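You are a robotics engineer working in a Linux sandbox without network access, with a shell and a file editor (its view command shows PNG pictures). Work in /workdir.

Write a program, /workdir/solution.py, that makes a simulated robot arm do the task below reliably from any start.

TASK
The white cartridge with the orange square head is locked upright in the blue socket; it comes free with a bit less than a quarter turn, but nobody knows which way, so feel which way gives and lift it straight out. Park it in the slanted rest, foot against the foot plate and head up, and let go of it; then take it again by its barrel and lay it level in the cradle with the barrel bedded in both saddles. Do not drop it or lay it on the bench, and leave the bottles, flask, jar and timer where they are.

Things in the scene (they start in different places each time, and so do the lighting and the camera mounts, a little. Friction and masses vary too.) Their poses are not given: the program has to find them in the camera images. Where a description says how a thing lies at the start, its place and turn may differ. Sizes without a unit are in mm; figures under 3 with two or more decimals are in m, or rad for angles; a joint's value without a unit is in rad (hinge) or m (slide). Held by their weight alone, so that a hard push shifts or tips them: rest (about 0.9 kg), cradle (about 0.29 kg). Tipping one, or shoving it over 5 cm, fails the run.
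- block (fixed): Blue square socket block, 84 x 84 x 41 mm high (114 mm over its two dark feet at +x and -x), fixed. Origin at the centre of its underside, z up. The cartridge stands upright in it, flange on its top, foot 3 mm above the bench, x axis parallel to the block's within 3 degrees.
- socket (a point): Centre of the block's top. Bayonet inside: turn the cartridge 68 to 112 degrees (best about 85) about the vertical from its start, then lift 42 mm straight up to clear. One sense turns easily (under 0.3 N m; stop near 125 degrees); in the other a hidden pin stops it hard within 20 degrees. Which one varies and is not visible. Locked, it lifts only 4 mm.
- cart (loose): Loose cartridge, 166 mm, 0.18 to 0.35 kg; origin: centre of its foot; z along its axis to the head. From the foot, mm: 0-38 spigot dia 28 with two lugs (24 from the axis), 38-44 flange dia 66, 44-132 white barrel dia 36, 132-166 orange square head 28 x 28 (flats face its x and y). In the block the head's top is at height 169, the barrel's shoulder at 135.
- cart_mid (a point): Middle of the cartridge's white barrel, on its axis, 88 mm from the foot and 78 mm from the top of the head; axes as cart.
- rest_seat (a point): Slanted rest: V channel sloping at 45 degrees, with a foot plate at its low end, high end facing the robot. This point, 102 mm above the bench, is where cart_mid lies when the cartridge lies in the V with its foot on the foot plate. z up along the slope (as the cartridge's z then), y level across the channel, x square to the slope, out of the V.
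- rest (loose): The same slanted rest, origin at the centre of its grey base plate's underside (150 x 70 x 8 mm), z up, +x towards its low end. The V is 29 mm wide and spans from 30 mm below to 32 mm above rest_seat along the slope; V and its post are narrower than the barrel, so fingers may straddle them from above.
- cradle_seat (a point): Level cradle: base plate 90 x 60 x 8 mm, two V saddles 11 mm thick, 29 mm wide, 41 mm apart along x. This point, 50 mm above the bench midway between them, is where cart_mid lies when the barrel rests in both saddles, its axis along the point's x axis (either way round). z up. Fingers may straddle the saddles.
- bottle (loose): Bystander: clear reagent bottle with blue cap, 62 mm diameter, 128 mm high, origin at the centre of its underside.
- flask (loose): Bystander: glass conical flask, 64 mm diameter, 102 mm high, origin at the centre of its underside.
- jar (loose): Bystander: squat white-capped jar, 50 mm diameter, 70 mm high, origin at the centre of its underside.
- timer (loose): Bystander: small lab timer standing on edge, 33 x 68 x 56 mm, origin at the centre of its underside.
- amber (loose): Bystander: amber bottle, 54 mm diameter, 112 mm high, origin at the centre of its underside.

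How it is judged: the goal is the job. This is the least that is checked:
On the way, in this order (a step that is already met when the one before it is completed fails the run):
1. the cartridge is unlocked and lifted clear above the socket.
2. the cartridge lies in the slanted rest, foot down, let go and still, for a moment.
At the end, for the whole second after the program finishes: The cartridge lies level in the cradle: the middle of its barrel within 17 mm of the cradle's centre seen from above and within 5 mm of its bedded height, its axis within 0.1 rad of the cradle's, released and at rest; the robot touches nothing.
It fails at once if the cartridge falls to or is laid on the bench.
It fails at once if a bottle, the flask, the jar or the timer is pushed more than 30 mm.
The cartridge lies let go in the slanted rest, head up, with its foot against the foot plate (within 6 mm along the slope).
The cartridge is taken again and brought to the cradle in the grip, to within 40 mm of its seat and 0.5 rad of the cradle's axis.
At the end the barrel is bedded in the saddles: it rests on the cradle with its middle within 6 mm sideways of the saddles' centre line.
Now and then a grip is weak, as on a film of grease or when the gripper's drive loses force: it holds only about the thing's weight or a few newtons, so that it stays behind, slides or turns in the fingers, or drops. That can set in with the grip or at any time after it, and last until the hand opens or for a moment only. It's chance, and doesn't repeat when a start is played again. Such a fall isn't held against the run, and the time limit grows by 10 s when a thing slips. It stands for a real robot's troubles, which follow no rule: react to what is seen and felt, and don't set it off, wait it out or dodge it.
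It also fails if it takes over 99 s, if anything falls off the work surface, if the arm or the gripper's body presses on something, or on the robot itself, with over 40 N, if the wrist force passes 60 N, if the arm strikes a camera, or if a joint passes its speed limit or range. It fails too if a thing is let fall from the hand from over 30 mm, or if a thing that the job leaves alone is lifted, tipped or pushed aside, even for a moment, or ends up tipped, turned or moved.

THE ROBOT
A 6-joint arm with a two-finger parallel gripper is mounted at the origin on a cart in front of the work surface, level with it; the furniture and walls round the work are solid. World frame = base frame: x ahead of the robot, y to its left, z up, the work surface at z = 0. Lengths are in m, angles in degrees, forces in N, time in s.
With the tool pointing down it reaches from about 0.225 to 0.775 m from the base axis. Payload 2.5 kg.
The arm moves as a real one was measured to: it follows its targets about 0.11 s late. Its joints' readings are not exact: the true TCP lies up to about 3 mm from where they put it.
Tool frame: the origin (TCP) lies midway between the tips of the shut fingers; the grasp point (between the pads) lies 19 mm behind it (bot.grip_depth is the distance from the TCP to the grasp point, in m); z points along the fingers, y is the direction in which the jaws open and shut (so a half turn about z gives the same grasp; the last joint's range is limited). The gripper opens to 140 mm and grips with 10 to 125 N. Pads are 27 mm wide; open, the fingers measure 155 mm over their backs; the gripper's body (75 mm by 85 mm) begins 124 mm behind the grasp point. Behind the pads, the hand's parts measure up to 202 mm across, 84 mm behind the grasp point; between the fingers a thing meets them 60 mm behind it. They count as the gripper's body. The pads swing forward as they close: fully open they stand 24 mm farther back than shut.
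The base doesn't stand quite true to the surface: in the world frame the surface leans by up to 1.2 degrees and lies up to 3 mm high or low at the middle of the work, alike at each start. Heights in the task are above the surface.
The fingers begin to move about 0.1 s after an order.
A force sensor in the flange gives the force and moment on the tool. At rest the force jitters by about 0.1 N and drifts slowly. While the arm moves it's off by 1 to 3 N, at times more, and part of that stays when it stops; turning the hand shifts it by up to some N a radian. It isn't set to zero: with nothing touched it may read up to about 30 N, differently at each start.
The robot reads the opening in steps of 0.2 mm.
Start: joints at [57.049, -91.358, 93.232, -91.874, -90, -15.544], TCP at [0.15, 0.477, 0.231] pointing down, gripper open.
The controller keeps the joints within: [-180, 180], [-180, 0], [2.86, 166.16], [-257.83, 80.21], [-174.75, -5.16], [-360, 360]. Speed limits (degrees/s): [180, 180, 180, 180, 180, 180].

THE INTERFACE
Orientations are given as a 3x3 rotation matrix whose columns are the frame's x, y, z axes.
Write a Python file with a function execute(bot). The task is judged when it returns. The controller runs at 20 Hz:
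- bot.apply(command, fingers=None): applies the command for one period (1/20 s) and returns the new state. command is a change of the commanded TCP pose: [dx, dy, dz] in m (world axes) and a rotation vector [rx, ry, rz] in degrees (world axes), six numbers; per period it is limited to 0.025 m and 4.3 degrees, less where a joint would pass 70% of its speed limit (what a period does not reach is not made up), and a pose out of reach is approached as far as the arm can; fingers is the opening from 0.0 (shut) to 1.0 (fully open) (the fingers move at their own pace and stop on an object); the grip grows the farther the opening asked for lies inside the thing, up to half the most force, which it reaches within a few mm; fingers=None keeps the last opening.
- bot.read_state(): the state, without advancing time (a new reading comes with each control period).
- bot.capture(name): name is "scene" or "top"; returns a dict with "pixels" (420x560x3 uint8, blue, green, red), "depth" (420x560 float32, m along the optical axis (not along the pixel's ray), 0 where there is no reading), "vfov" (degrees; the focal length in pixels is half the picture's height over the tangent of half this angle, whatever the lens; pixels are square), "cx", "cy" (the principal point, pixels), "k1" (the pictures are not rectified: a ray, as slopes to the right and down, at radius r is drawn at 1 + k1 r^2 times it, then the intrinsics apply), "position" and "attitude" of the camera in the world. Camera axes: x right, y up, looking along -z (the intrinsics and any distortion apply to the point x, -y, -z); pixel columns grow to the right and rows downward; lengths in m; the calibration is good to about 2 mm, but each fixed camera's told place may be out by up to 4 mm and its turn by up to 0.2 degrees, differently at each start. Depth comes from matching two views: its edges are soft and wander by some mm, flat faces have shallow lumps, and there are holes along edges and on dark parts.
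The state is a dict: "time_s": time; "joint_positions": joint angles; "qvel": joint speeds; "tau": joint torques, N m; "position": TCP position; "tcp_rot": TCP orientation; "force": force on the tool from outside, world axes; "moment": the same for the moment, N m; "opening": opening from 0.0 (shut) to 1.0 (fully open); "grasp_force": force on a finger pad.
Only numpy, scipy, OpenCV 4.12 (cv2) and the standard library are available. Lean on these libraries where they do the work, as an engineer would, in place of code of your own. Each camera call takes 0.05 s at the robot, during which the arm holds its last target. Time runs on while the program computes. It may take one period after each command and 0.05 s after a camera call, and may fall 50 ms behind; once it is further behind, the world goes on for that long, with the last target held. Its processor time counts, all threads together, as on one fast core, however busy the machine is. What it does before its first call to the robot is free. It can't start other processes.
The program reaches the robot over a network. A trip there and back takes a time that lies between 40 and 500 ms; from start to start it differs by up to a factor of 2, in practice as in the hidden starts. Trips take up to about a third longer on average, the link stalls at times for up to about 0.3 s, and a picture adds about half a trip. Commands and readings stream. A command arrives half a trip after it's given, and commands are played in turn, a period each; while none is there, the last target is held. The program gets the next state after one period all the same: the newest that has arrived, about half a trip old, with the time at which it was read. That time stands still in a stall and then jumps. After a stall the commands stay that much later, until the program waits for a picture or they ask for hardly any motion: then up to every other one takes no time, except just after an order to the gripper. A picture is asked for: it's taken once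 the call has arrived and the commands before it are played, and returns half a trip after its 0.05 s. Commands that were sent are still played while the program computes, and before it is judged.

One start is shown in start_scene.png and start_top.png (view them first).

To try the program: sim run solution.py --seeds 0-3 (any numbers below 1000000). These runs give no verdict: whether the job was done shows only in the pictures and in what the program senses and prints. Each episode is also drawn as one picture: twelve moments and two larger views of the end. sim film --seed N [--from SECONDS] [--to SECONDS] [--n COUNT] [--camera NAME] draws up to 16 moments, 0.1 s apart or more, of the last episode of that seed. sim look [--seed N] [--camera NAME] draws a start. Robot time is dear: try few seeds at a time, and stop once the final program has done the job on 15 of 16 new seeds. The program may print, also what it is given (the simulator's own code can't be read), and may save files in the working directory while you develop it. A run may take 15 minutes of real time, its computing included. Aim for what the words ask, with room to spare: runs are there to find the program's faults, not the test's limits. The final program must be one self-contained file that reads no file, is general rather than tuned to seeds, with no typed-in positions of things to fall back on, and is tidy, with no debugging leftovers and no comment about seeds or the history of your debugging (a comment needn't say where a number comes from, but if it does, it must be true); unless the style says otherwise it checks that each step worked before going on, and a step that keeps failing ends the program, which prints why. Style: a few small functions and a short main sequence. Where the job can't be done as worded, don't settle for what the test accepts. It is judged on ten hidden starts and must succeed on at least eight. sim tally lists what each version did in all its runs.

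View /workdir/start_scene.png

View /workdir/start_top.png

```bash
cd /workdir; ls -la; sim --help; sim run --help; sim film --help; sim look --help; nproc; python3 -c "import matplotlib; print(matplotlib.__version__)"
```

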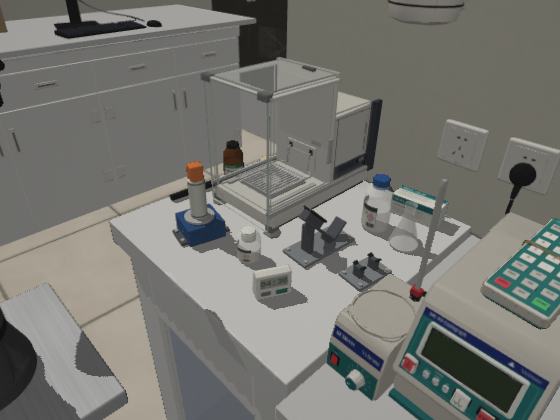

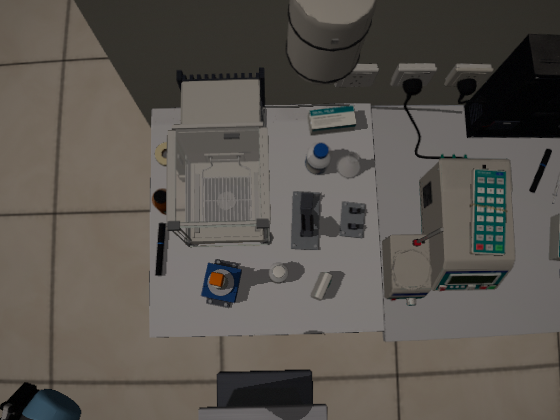

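```text
total 508
drwxr-xr-x  3 agent agent   4096 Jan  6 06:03 .
drwxr-xr-x 23 root  root    4096 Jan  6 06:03 ..
drwxr-xr-x  2 agent agent   4096 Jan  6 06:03 pics
-rw-r--r--  1 agent agent 278091 Jan  1  1970 start_scene.png
-rw-r--r--  1 agent agent 226896 Jan  1  1970 start_top.png
usage: sim [-h] {run,look,film,tally} ...

positional arguments:
  {run,look,film,tally}

options:
  -h, --help            show this help message and exit
usage: sim run [-h] [--seeds SEEDS] [--film] program

positional arguments:
  program

options:
  -h, --help     show this help message and exit
  --seeds SEEDS
  --film
usage: sim film [-h] [--seed SEED] [--from START] [--to STOP] [--n N]
                [--camera CAMERA]

options:
  -h, --help       show this help message and exit
  --seed SEED
  --from START
  --to STOP
  --n N
  --camera CAMERA
usage: sim look [-h] [--seed SEED] [--camera CAMERA]

options:
  -h, --help       show this help message and exit
  --seed SEED
  --camera CAMERA
4
Traceback (most recent call last):
  File "<string>", line 1, in <module>
    import matplotlib; print(matplotlib.__version__)
    ^^^^^^^^^^^^^^^^^
ModuleNotFoundError: No module named 'matplotlib'
```

```bash
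cd /workdir; mkdir -p data; cat > grab.py <<'E'
import pickle, time, numpy as np
def execute(bot):
    s=bot.read_state()
    d={'state':s,'gd':bot.grip_depth}
    for n in ('top','scene'):
        d[n]=[bot.capture(n) for _ in range(3)]
    print(s, bot.grip_depth, [x for x in dir(bot) if not x.startswith('_')])
    for n in ('top','scene'): print({k:v for k,v in d[n][0].items() if k not in('pixels','depth')})
    print(bot.read_state()['time_s'])
    pickle.dump(d,open('data/g_%d.pkl'%time.time_ns(),'wb'))
E
time sim run grab.py --seeds 0; ls data pics; sim tally
```

```text
seed 0: ran (2.62 s)
  peaks (forces smoothed over 0.04 s; joint_speed as a share of its limit): {'wrist_N': 0.03, 'joint_speed': 0.0}
  printed:
    {'time_s': 0.0, 'joint_positions': array([ 57.04872011, -91.35812043,  93.23237997, -91.87378245,
           -90.00021046, -15.5454909 ]), 'qvel': array([ 0.03742886, -0.00698108, -0.04266907, -0.03392779, -0.02686981,
           -0.00155289]), 'tau': array([-2.33796884e-01, -2.24896812e+01, -2.36943664e+01, -2.67726413e+00,
           -2.66128954e-02,  1.58987640e-02]), 'position': array([0.14957397, 0.47710791, 0.23119296]), 'tcp_rot': array([[ 2.99137204e-01,  9.54210109e-01, -1.44684866e-06],
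           [ 9.54210109e-01, -2.99137204e-01, -8.98524223e-06],
           [-9.00661524e-06,  1.30722262e-06, -1.00000000e+00]]), 'force': array([  5.10052412,   9.27740401, -15.50610979]), 'moment': array([ 0.23311132, -0.3001284 , -0.10223983]), 'grasp_force': 0.0, 'opening': 0.9995571428571428} 0.0188 ['PlanningError', 'apply', 'capture', 'grip_depth', 'read_state']
    {'vfov': 41.44923207973183, 'cx': 269.333128864817, 'cy': 220.66202605262413, 'k1': -0.15385463275294858, 'position': array([ 0.38989389, -0.00542191,  1.38354104]), 'attitude': array([[ 0.00401933,  0.98743635, -0.15796613],
           [-0.9999834 ,  0.0033167 , -0.00471138],
           [-0.00412827,  0.15798244,  0.98743329]])}
    {'vfov': 52.65188533787219, 'cx': 276.69311127581045, 'cy': 205.61780521527305, 'k1': -0.018149162295975067, 'position': array([ 0.05797165, -0.58185129,  0.5411924 ]), 'attitude': array([[ 0.71546162,  0.38534473, -0.58277277],
           [-0.69758452,  0.34791914, -0.62636101],
           [-0.03860712,  0.85467053,  0.51773331]])}
    1.2667
1 run
data:
g_1799215833388080534.pkl

pics:
version 1, grab.py: 1 runs, on seeds 0; peak wrist force 0 N, highest fall 0 mm, largest shift of a thing to be left alone 0 mm
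The program as it stands hasn't run.

real	0m19.963s
user	0m0.070s
sys	0m0.026s
```

```bash
cd /workdir; sed -i '/print/d' grab.py; time sim run grab.py --seeds 1-11 | grep -v peaks; ls data pics; sim look --seed 1
```

```text
seed 1: ran (2.34 s)
seed 2: ran (2.32 s)
seed 3: ran (2.61 s)
seed 4: ran (2.48 s)
seed 5: ran (2.78 s)
seed 6: ran (2.18 s)
seed 7: ran (2.36 s)
seed 8: ran (2.22 s)
seed 9: ran (2.45 s)
seed 10: ran (2.43 s)
seed 11: ran (2.23 s)
11 run
data:
g_1799215833388080534.pkl
g_1799216105042672798.pkl
g_1799216105534317105.pkl
g_1799216105996489960.pkl
g_1799216108381754350.pkl
g_1799216125304366871.pkl
g_1799216125430567512.pkl
g_1799216126262875351.pkl
g_1799216126892037521.pkl
g_1799216138697833545.pkl
g_1799216139941618551.pkl
g_1799216140559084791.pkl

pics:
picture: /workdir/pics/look_1.png

real	0m58.980s
user	0m0.043s
sys	0m0.059s
```

```bash
cd /workdir; cat > dev.py <<'E'
import pickle,glob,numpy as np,cv2
D=[pickle.load(open(f,'rb')) for f in sorted(glob.glob('data/g_*.pkl'))]
def cloud(c):
    h,w=c['depth'].shape; f=h/2/np.tan(np.radians(c['vfov'])/2)
    u,v=np.meshgrid(np.arange(w),np.arange(h))
    xd=(u-c['cx'])/f; yd=(v-c['cy'])/f; x,y=xd,yd
    for _ in range(10):
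        k=1+c['k1']*(x*x+y*y); x,y=xd/k,yd/k
    d=c['depth']
    return np.stack([x*d,-y*d,-d],-1)@c['attitude'].T+c['position']
def proj(c,P):
    q=(np.asarray(P)-c['position'])@c['attitude']; f=210/np.tan(np.radians(c['vfov'])/2)
    x=q[...,0]/-q[...,2]; y=q[...,1]/q[...,2]; k=1+c['k1']*(x*x+y*y)
    return np.stack([x*k*f+c['cx'],y*k*f+c['cy']],-1)
def grid(L,n): 
    L=L+[np.zeros_like(L[0])]*(-len(L)%n)
    return np.vstack([np.hstack(L[i:i+n]) for i in range(0,len(L),n)])
E
python3 -c "
from dev import *
cv2.imwrite('pics/a.png',grid([cv2.resize(d['top'][0]['pixels'][90:350,130:450],None,fx=1.5,fy=1.5,interpolation=cv2.INTER_CUBIC) for d in D],4))
cv2.imwrite('pics/b.png',grid([cv2.resize(d['scene'][0]['pixels'][110:350,110:470],None,fx=1.4,fy=1.4,interpolation=cv2.INTER_CUBIC) for d in D],4))
L=[]
for n,sl in (('top',np.s_[110:350,130:450]),('scene',np.s_[110:350,130:450])):
  c=D[0][n][0]; P=cloud(c); z=cv2.applyColorMap(np.clip((P[...,2]+.02)/.22*255,0,255).astype('u1'),cv2.COLORMAP_TURBO); z[c['depth']==0]=0
  L+=[cv2.resize(i[sl],None,fx=3,fy=3,interpolation=m) for i,m in ((c['pixels'],cv2.INTER_CUBIC),(z,0))]
cv2.imwrite('pics/c.png',grid(L,2))
"
```

View /workdir/pics/a.png

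View /workdir/pics/b.png

View /workdir/pics/c.png

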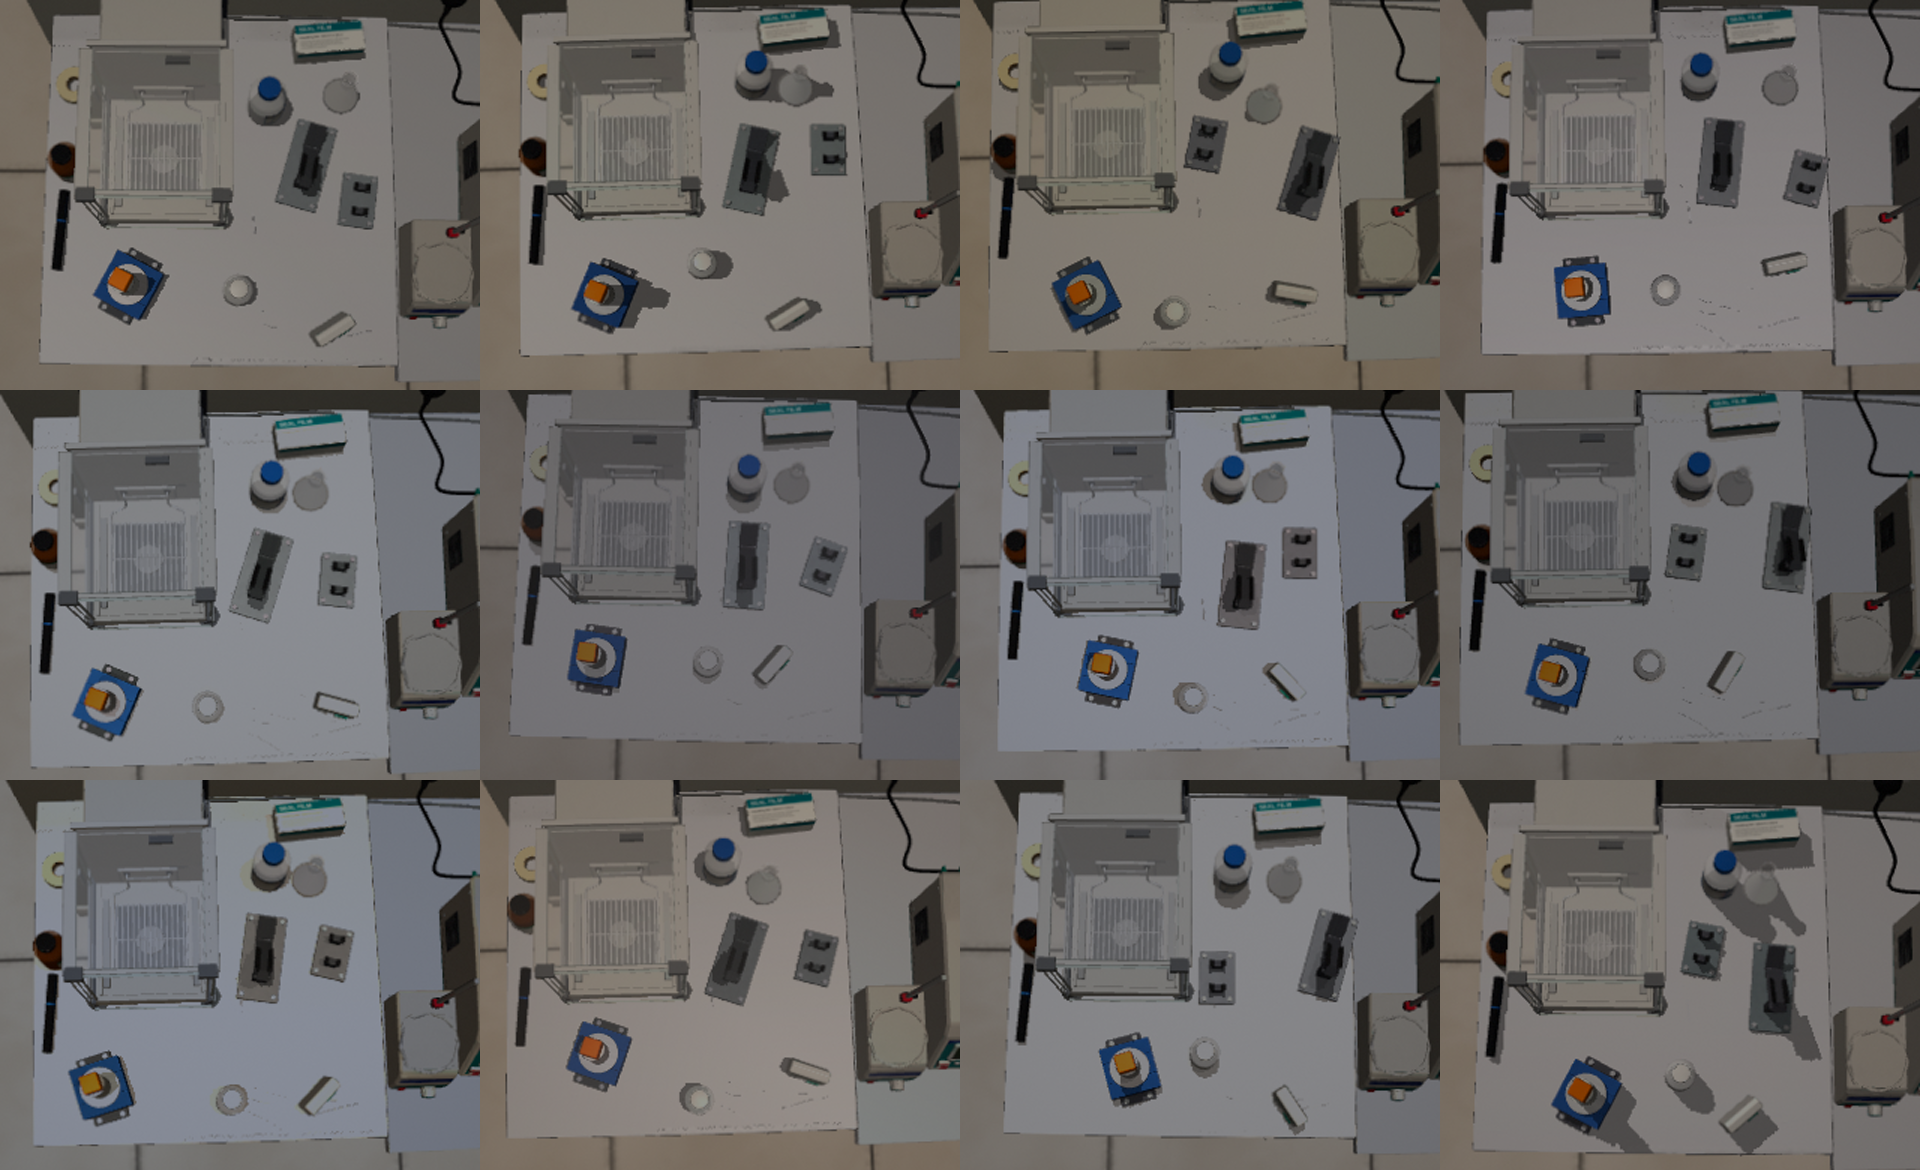

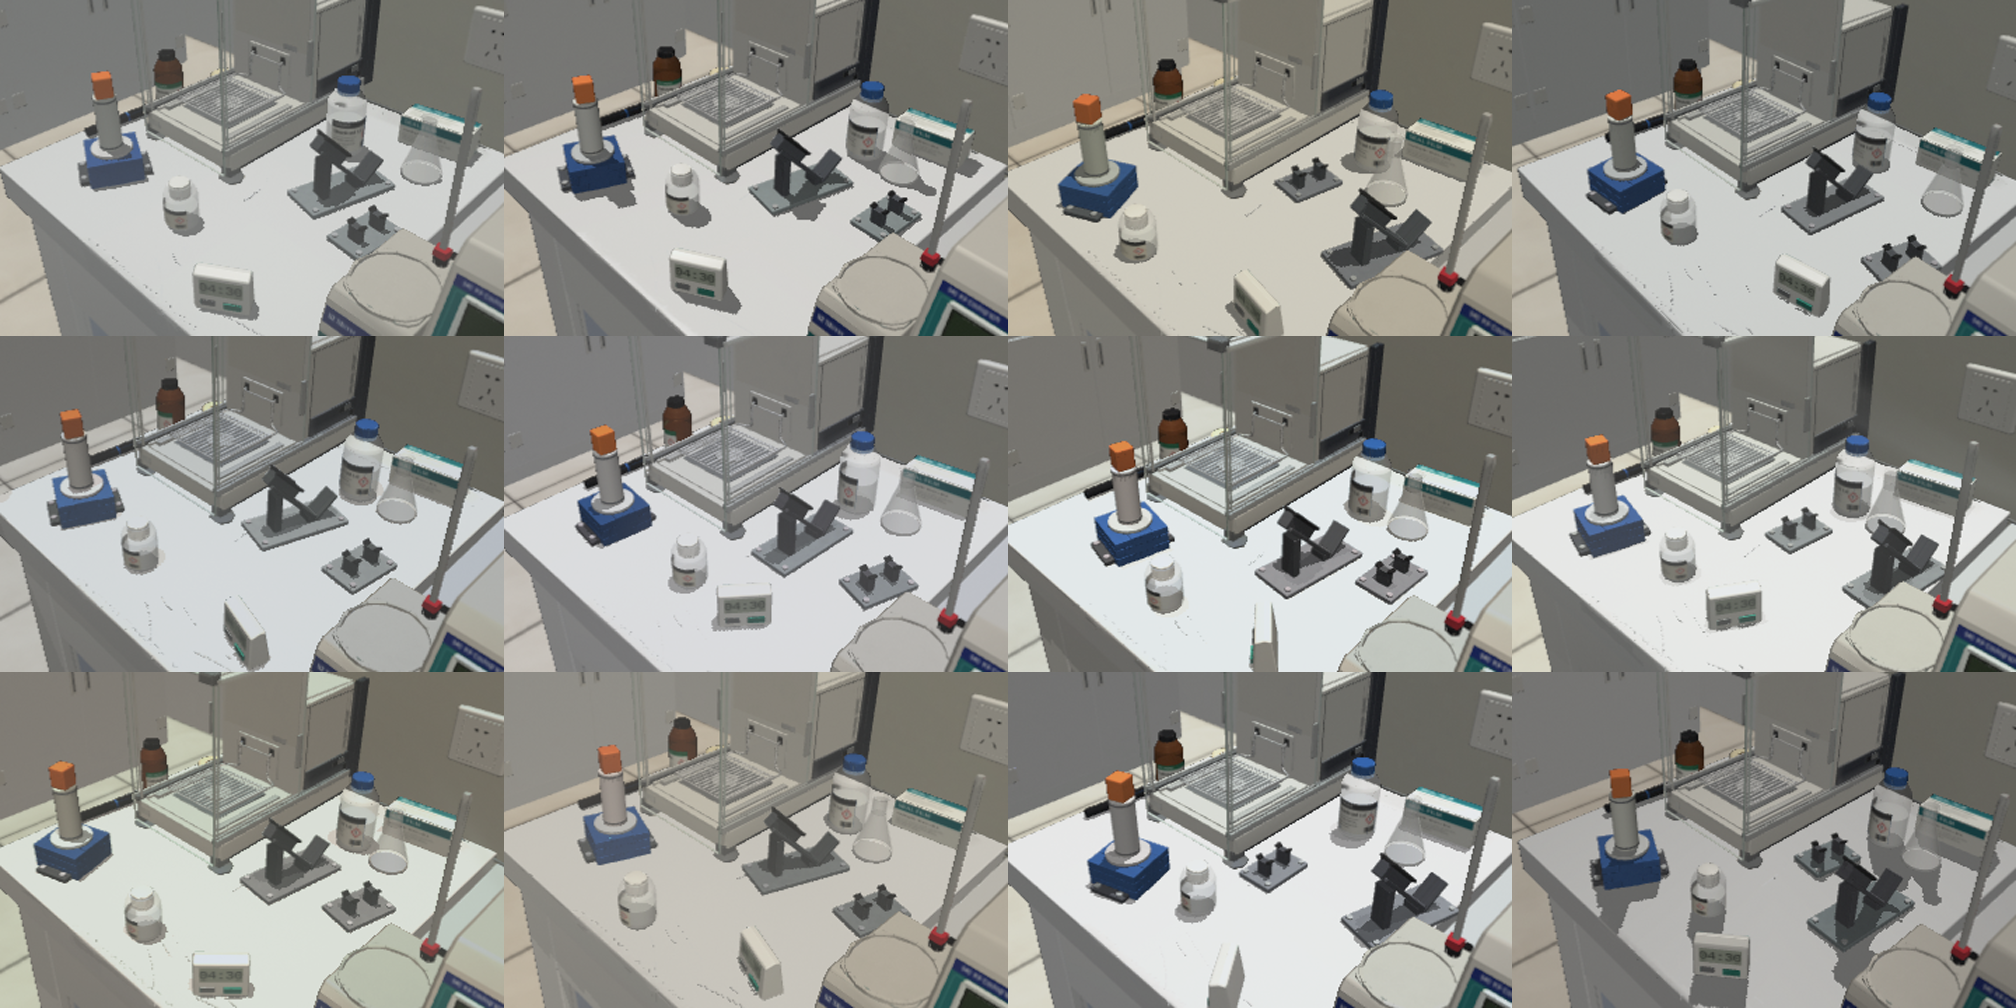

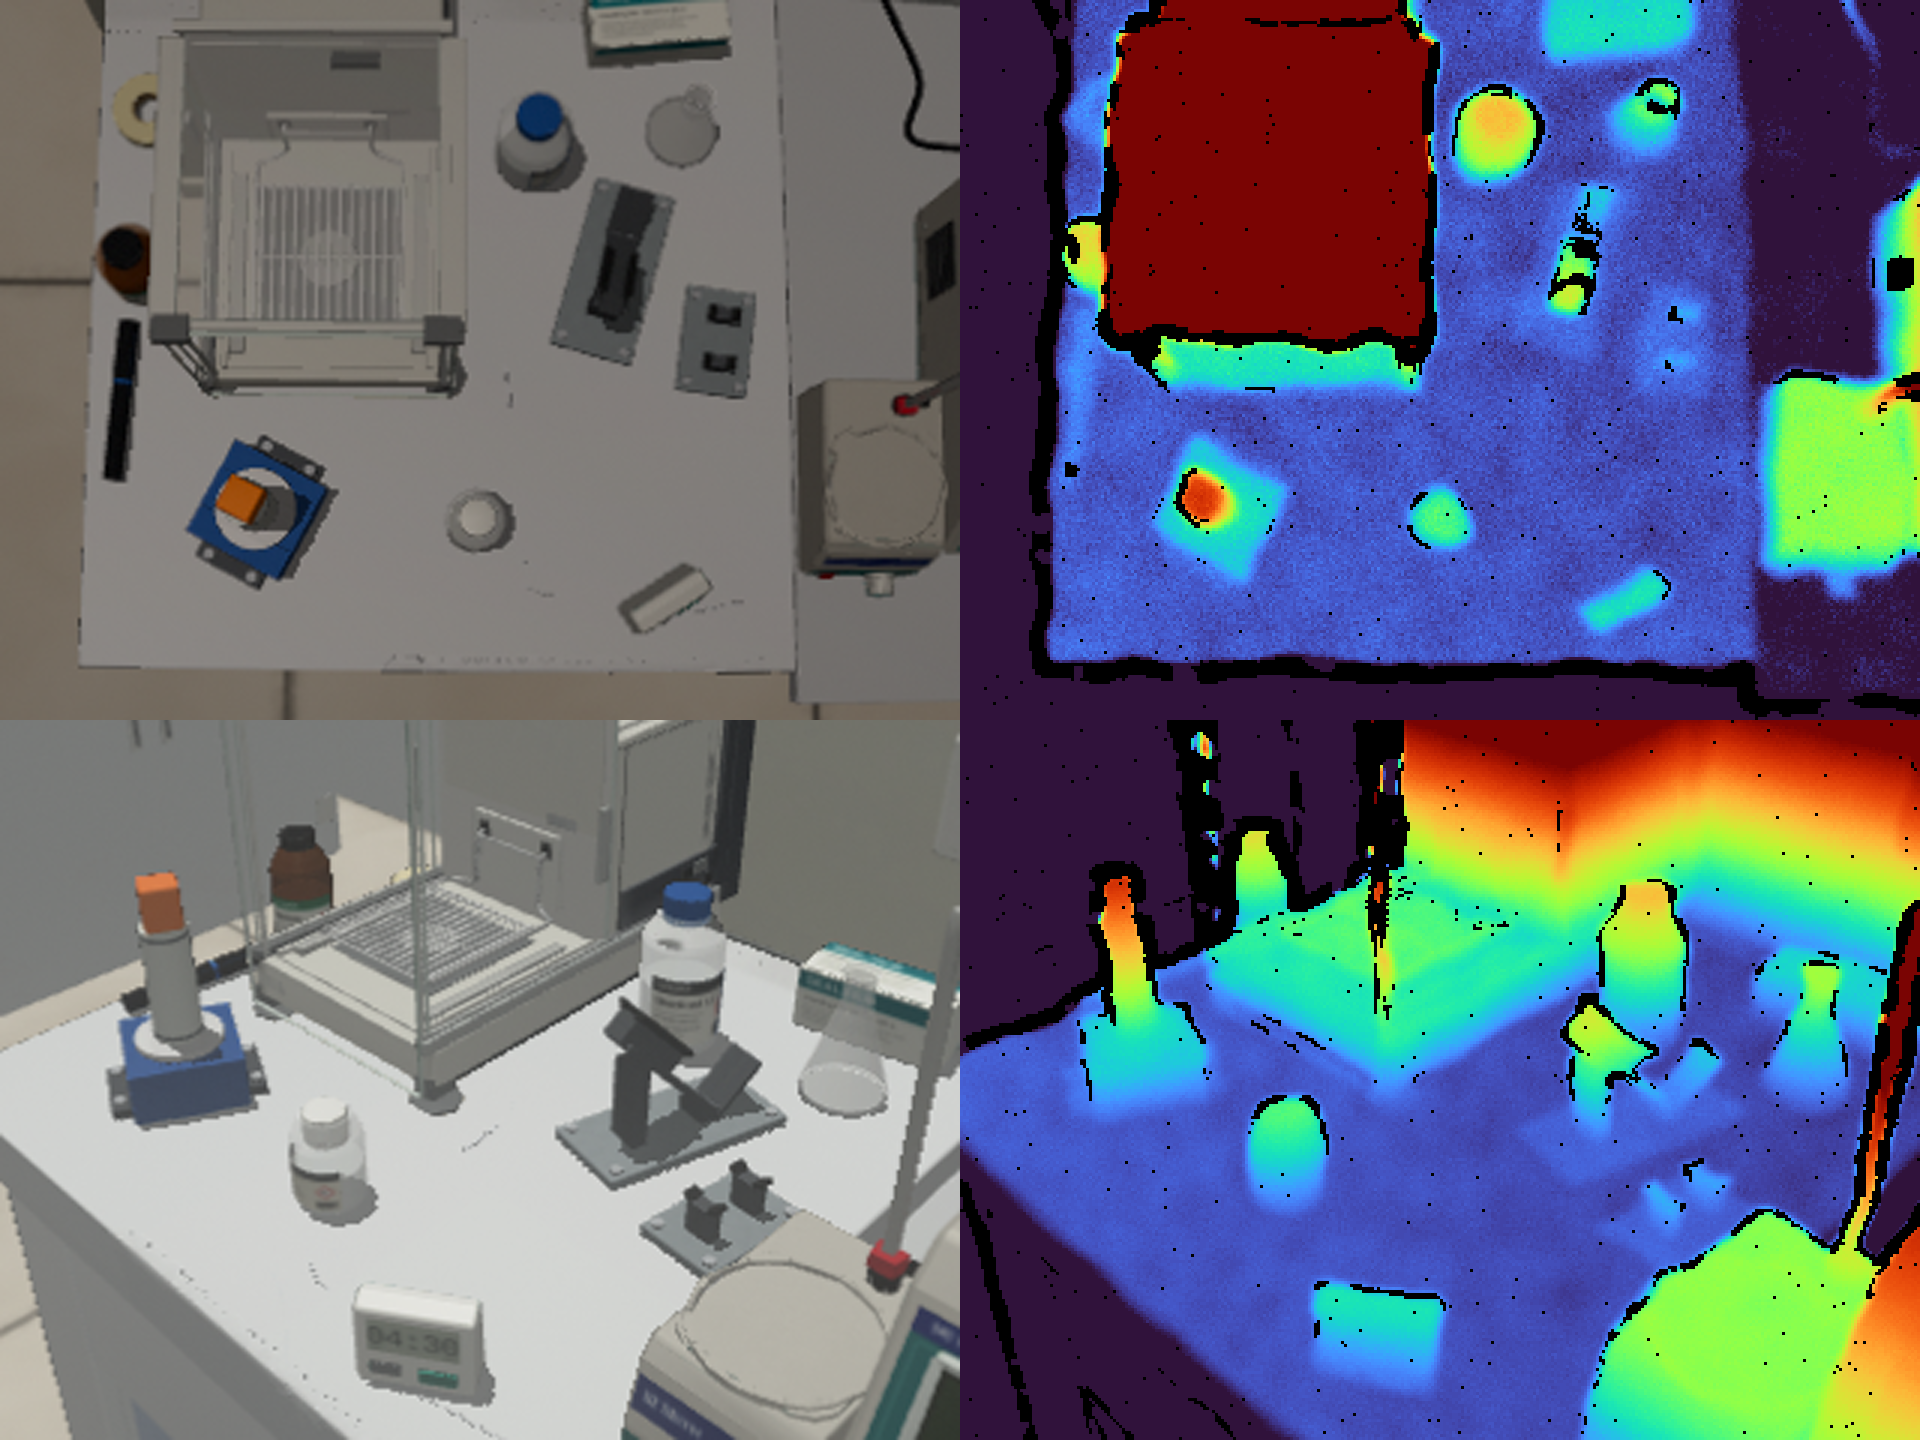

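```bash
cd /workdir; python3 -c "
from dev import *
np.set_printoptions(precision=4,suppress=True)
for d in D:
  o=[]
  for n in ('top','scene'):
    c=d[n][0];P=cloud(c)[c['depth']>0]
    P=P[(P[:,0]>.33)&(P[:,0]<.8)&(abs(P[:,1])<.25)&(abs(P[:,2])<.015)]
    A=np.c_[P[:,0]-.55,P[:,1],np.ones(len(P))];m=np.ones(len(P),bool)
    for t in (.006,.004,.003,.003):
      w=np.linalg.lstsq(A[m],P[m,2],rcond=None)[0]; r=A@w-P[:,2]; m=abs(r)<t
    o+=[w,round(r[m].std(),4), round(np.median(abs(d[n][0]['depth']-d[n][1]['depth'])),4), round((d[n][0]['pixels'].astype(float)-d[n][1]['pixels']).std(),1)]
  print(*o)
H=np.full((1000,1300),-.05)
for d in D[:6]:
 for n in ('top','scene'):
  c=d[n][0];P=cloud(c)[c['depth']>0]
  i=((1.0-P[:,0])*1000).astype(int);j=((.6-P[:,1])*1000).astype(int);m=(i>=0)&(i<1000)&(j>=0)&(j<1300)
  np.maximum.at(H,(i[m],j[m]),P[m,2])
H=cv2.dilate(H,np.ones((2,2)))
im=cv2.applyColorMap(np.clip((H+.05)/.5*255,0,255).astype('u1'),cv2.COLORMAP_TURBO)
for k in range(0,1300,100):
  cv2.line(im,(k,0),(k,999),(255,255,255));cv2.putText(im,'%.1f'%(.6-k/1000),(k,990),0,.5,(255,255,255))
  cv2.line(im,(0,k),(1299,k),(255,255,255));cv2.putText(im,'%.1f'%(1-k/1000),(0,k),0,.5,(255,255,255))
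cv2.imwrite('pics/a.png',im)
for x,y in ((.6,.1),(.8,.1),(.85,-.12),(.8,-.12),(.55,-.45),(.45,-.33)): print(x,y,H[int((1-x)*1000)-3:int((1-x)*1000)+3,int((.6-y)*1000)-3:int((.6-y)*1000)+3].max())
L=[]
for k in (1,5,6,10):
  c=D[k]['scene'][0]; L.append(cv2.resize(np.mean([c['pixels'] for c in D[k]['scene']],0).astype('u1')[185:305,270:430],None,fx=6,fy=6,interpolation=cv2.INTER_CUBIC))
cv2.imwrite('pics/b.png',grid(L,2))
"
```

View /workdir/pics/a.png

View /workdir/pics/b.png

View /workdir/pics/look_1.png

```text
[-0.0029  0.0075  0.0006] 0.0016 0.0043 0.8 [-0.0057  0.0112 -0.0003] 0.0013 0.0023 0.7
[-0.0025  0.0067 -0.    ] 0.0017 0.0043 0.8 [-0.0039  0.0112 -0.003 ] 0.0014 0.0023 0.7
[-0.0042  0.0091 -0.0025] 0.0017 0.0042 0.8 [-0.0073  0.0082 -0.0043] 0.0014 0.0024 0.7
[-0.0041  0.0045  0.0011] 0.0016 0.0043 0.8 [-0.0072  0.0044 -0.0036] 0.0014 0.0024 0.7
[-0.0072  0.0048 -0.0013] 0.0017 0.0042 0.8 [-0.0085  0.0062  0.0002] 0.0014 0.0023 0.7
[-0.006   0.0001  0.0058] 0.0017 0.0042 0.8 [-0.0082  0.0057  0.0012] 0.0014 0.0023 0.7
[-0.0019  0.0036 -0.0087] 0.0017 0.0044 0.8 [-0.0075  0.0077 -0.0012] 0.0014 0.0024 0.7
[ 0.0021  0.0077 -0.0026] 0.0016 0.0044 0.8 [-0.0089  0.0077 -0.0014] 0.0014 0.0023 0.7
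[-0.0047  0.0069  0.0019] 0.0017 0.0042 0.8 [-0.0033  0.0045  0.0026] 0.0014 0.0023 0.7
[-0.0041  0.0108 -0.0048] 0.0017 0.0044 0.7 [-0.0066  0.0082  0.0014] 0.0014 0.0023 0.7
[-0.0041  0.0057 -0.0072] 0.0017 0.0044 0.8 [-0.0053  0.0104 -0.0002] 0.0014 0.0023 0.7
[-0.0097  0.0022 -0.0016] 0.0017 0.0041 0.8 [-0.0105  0.0067 -0.0016] 0.0014 0.0024 0.8
0.6 0.1 0.3255047276683274
0.8 0.1 0.30733278421146515
0.85 -0.12 0.42111771303485407
0.8 -0.12 0.666002955513985
0.55 -0.45 0.19057186934483972
0.45 -0.33 0.09669520512484708
```

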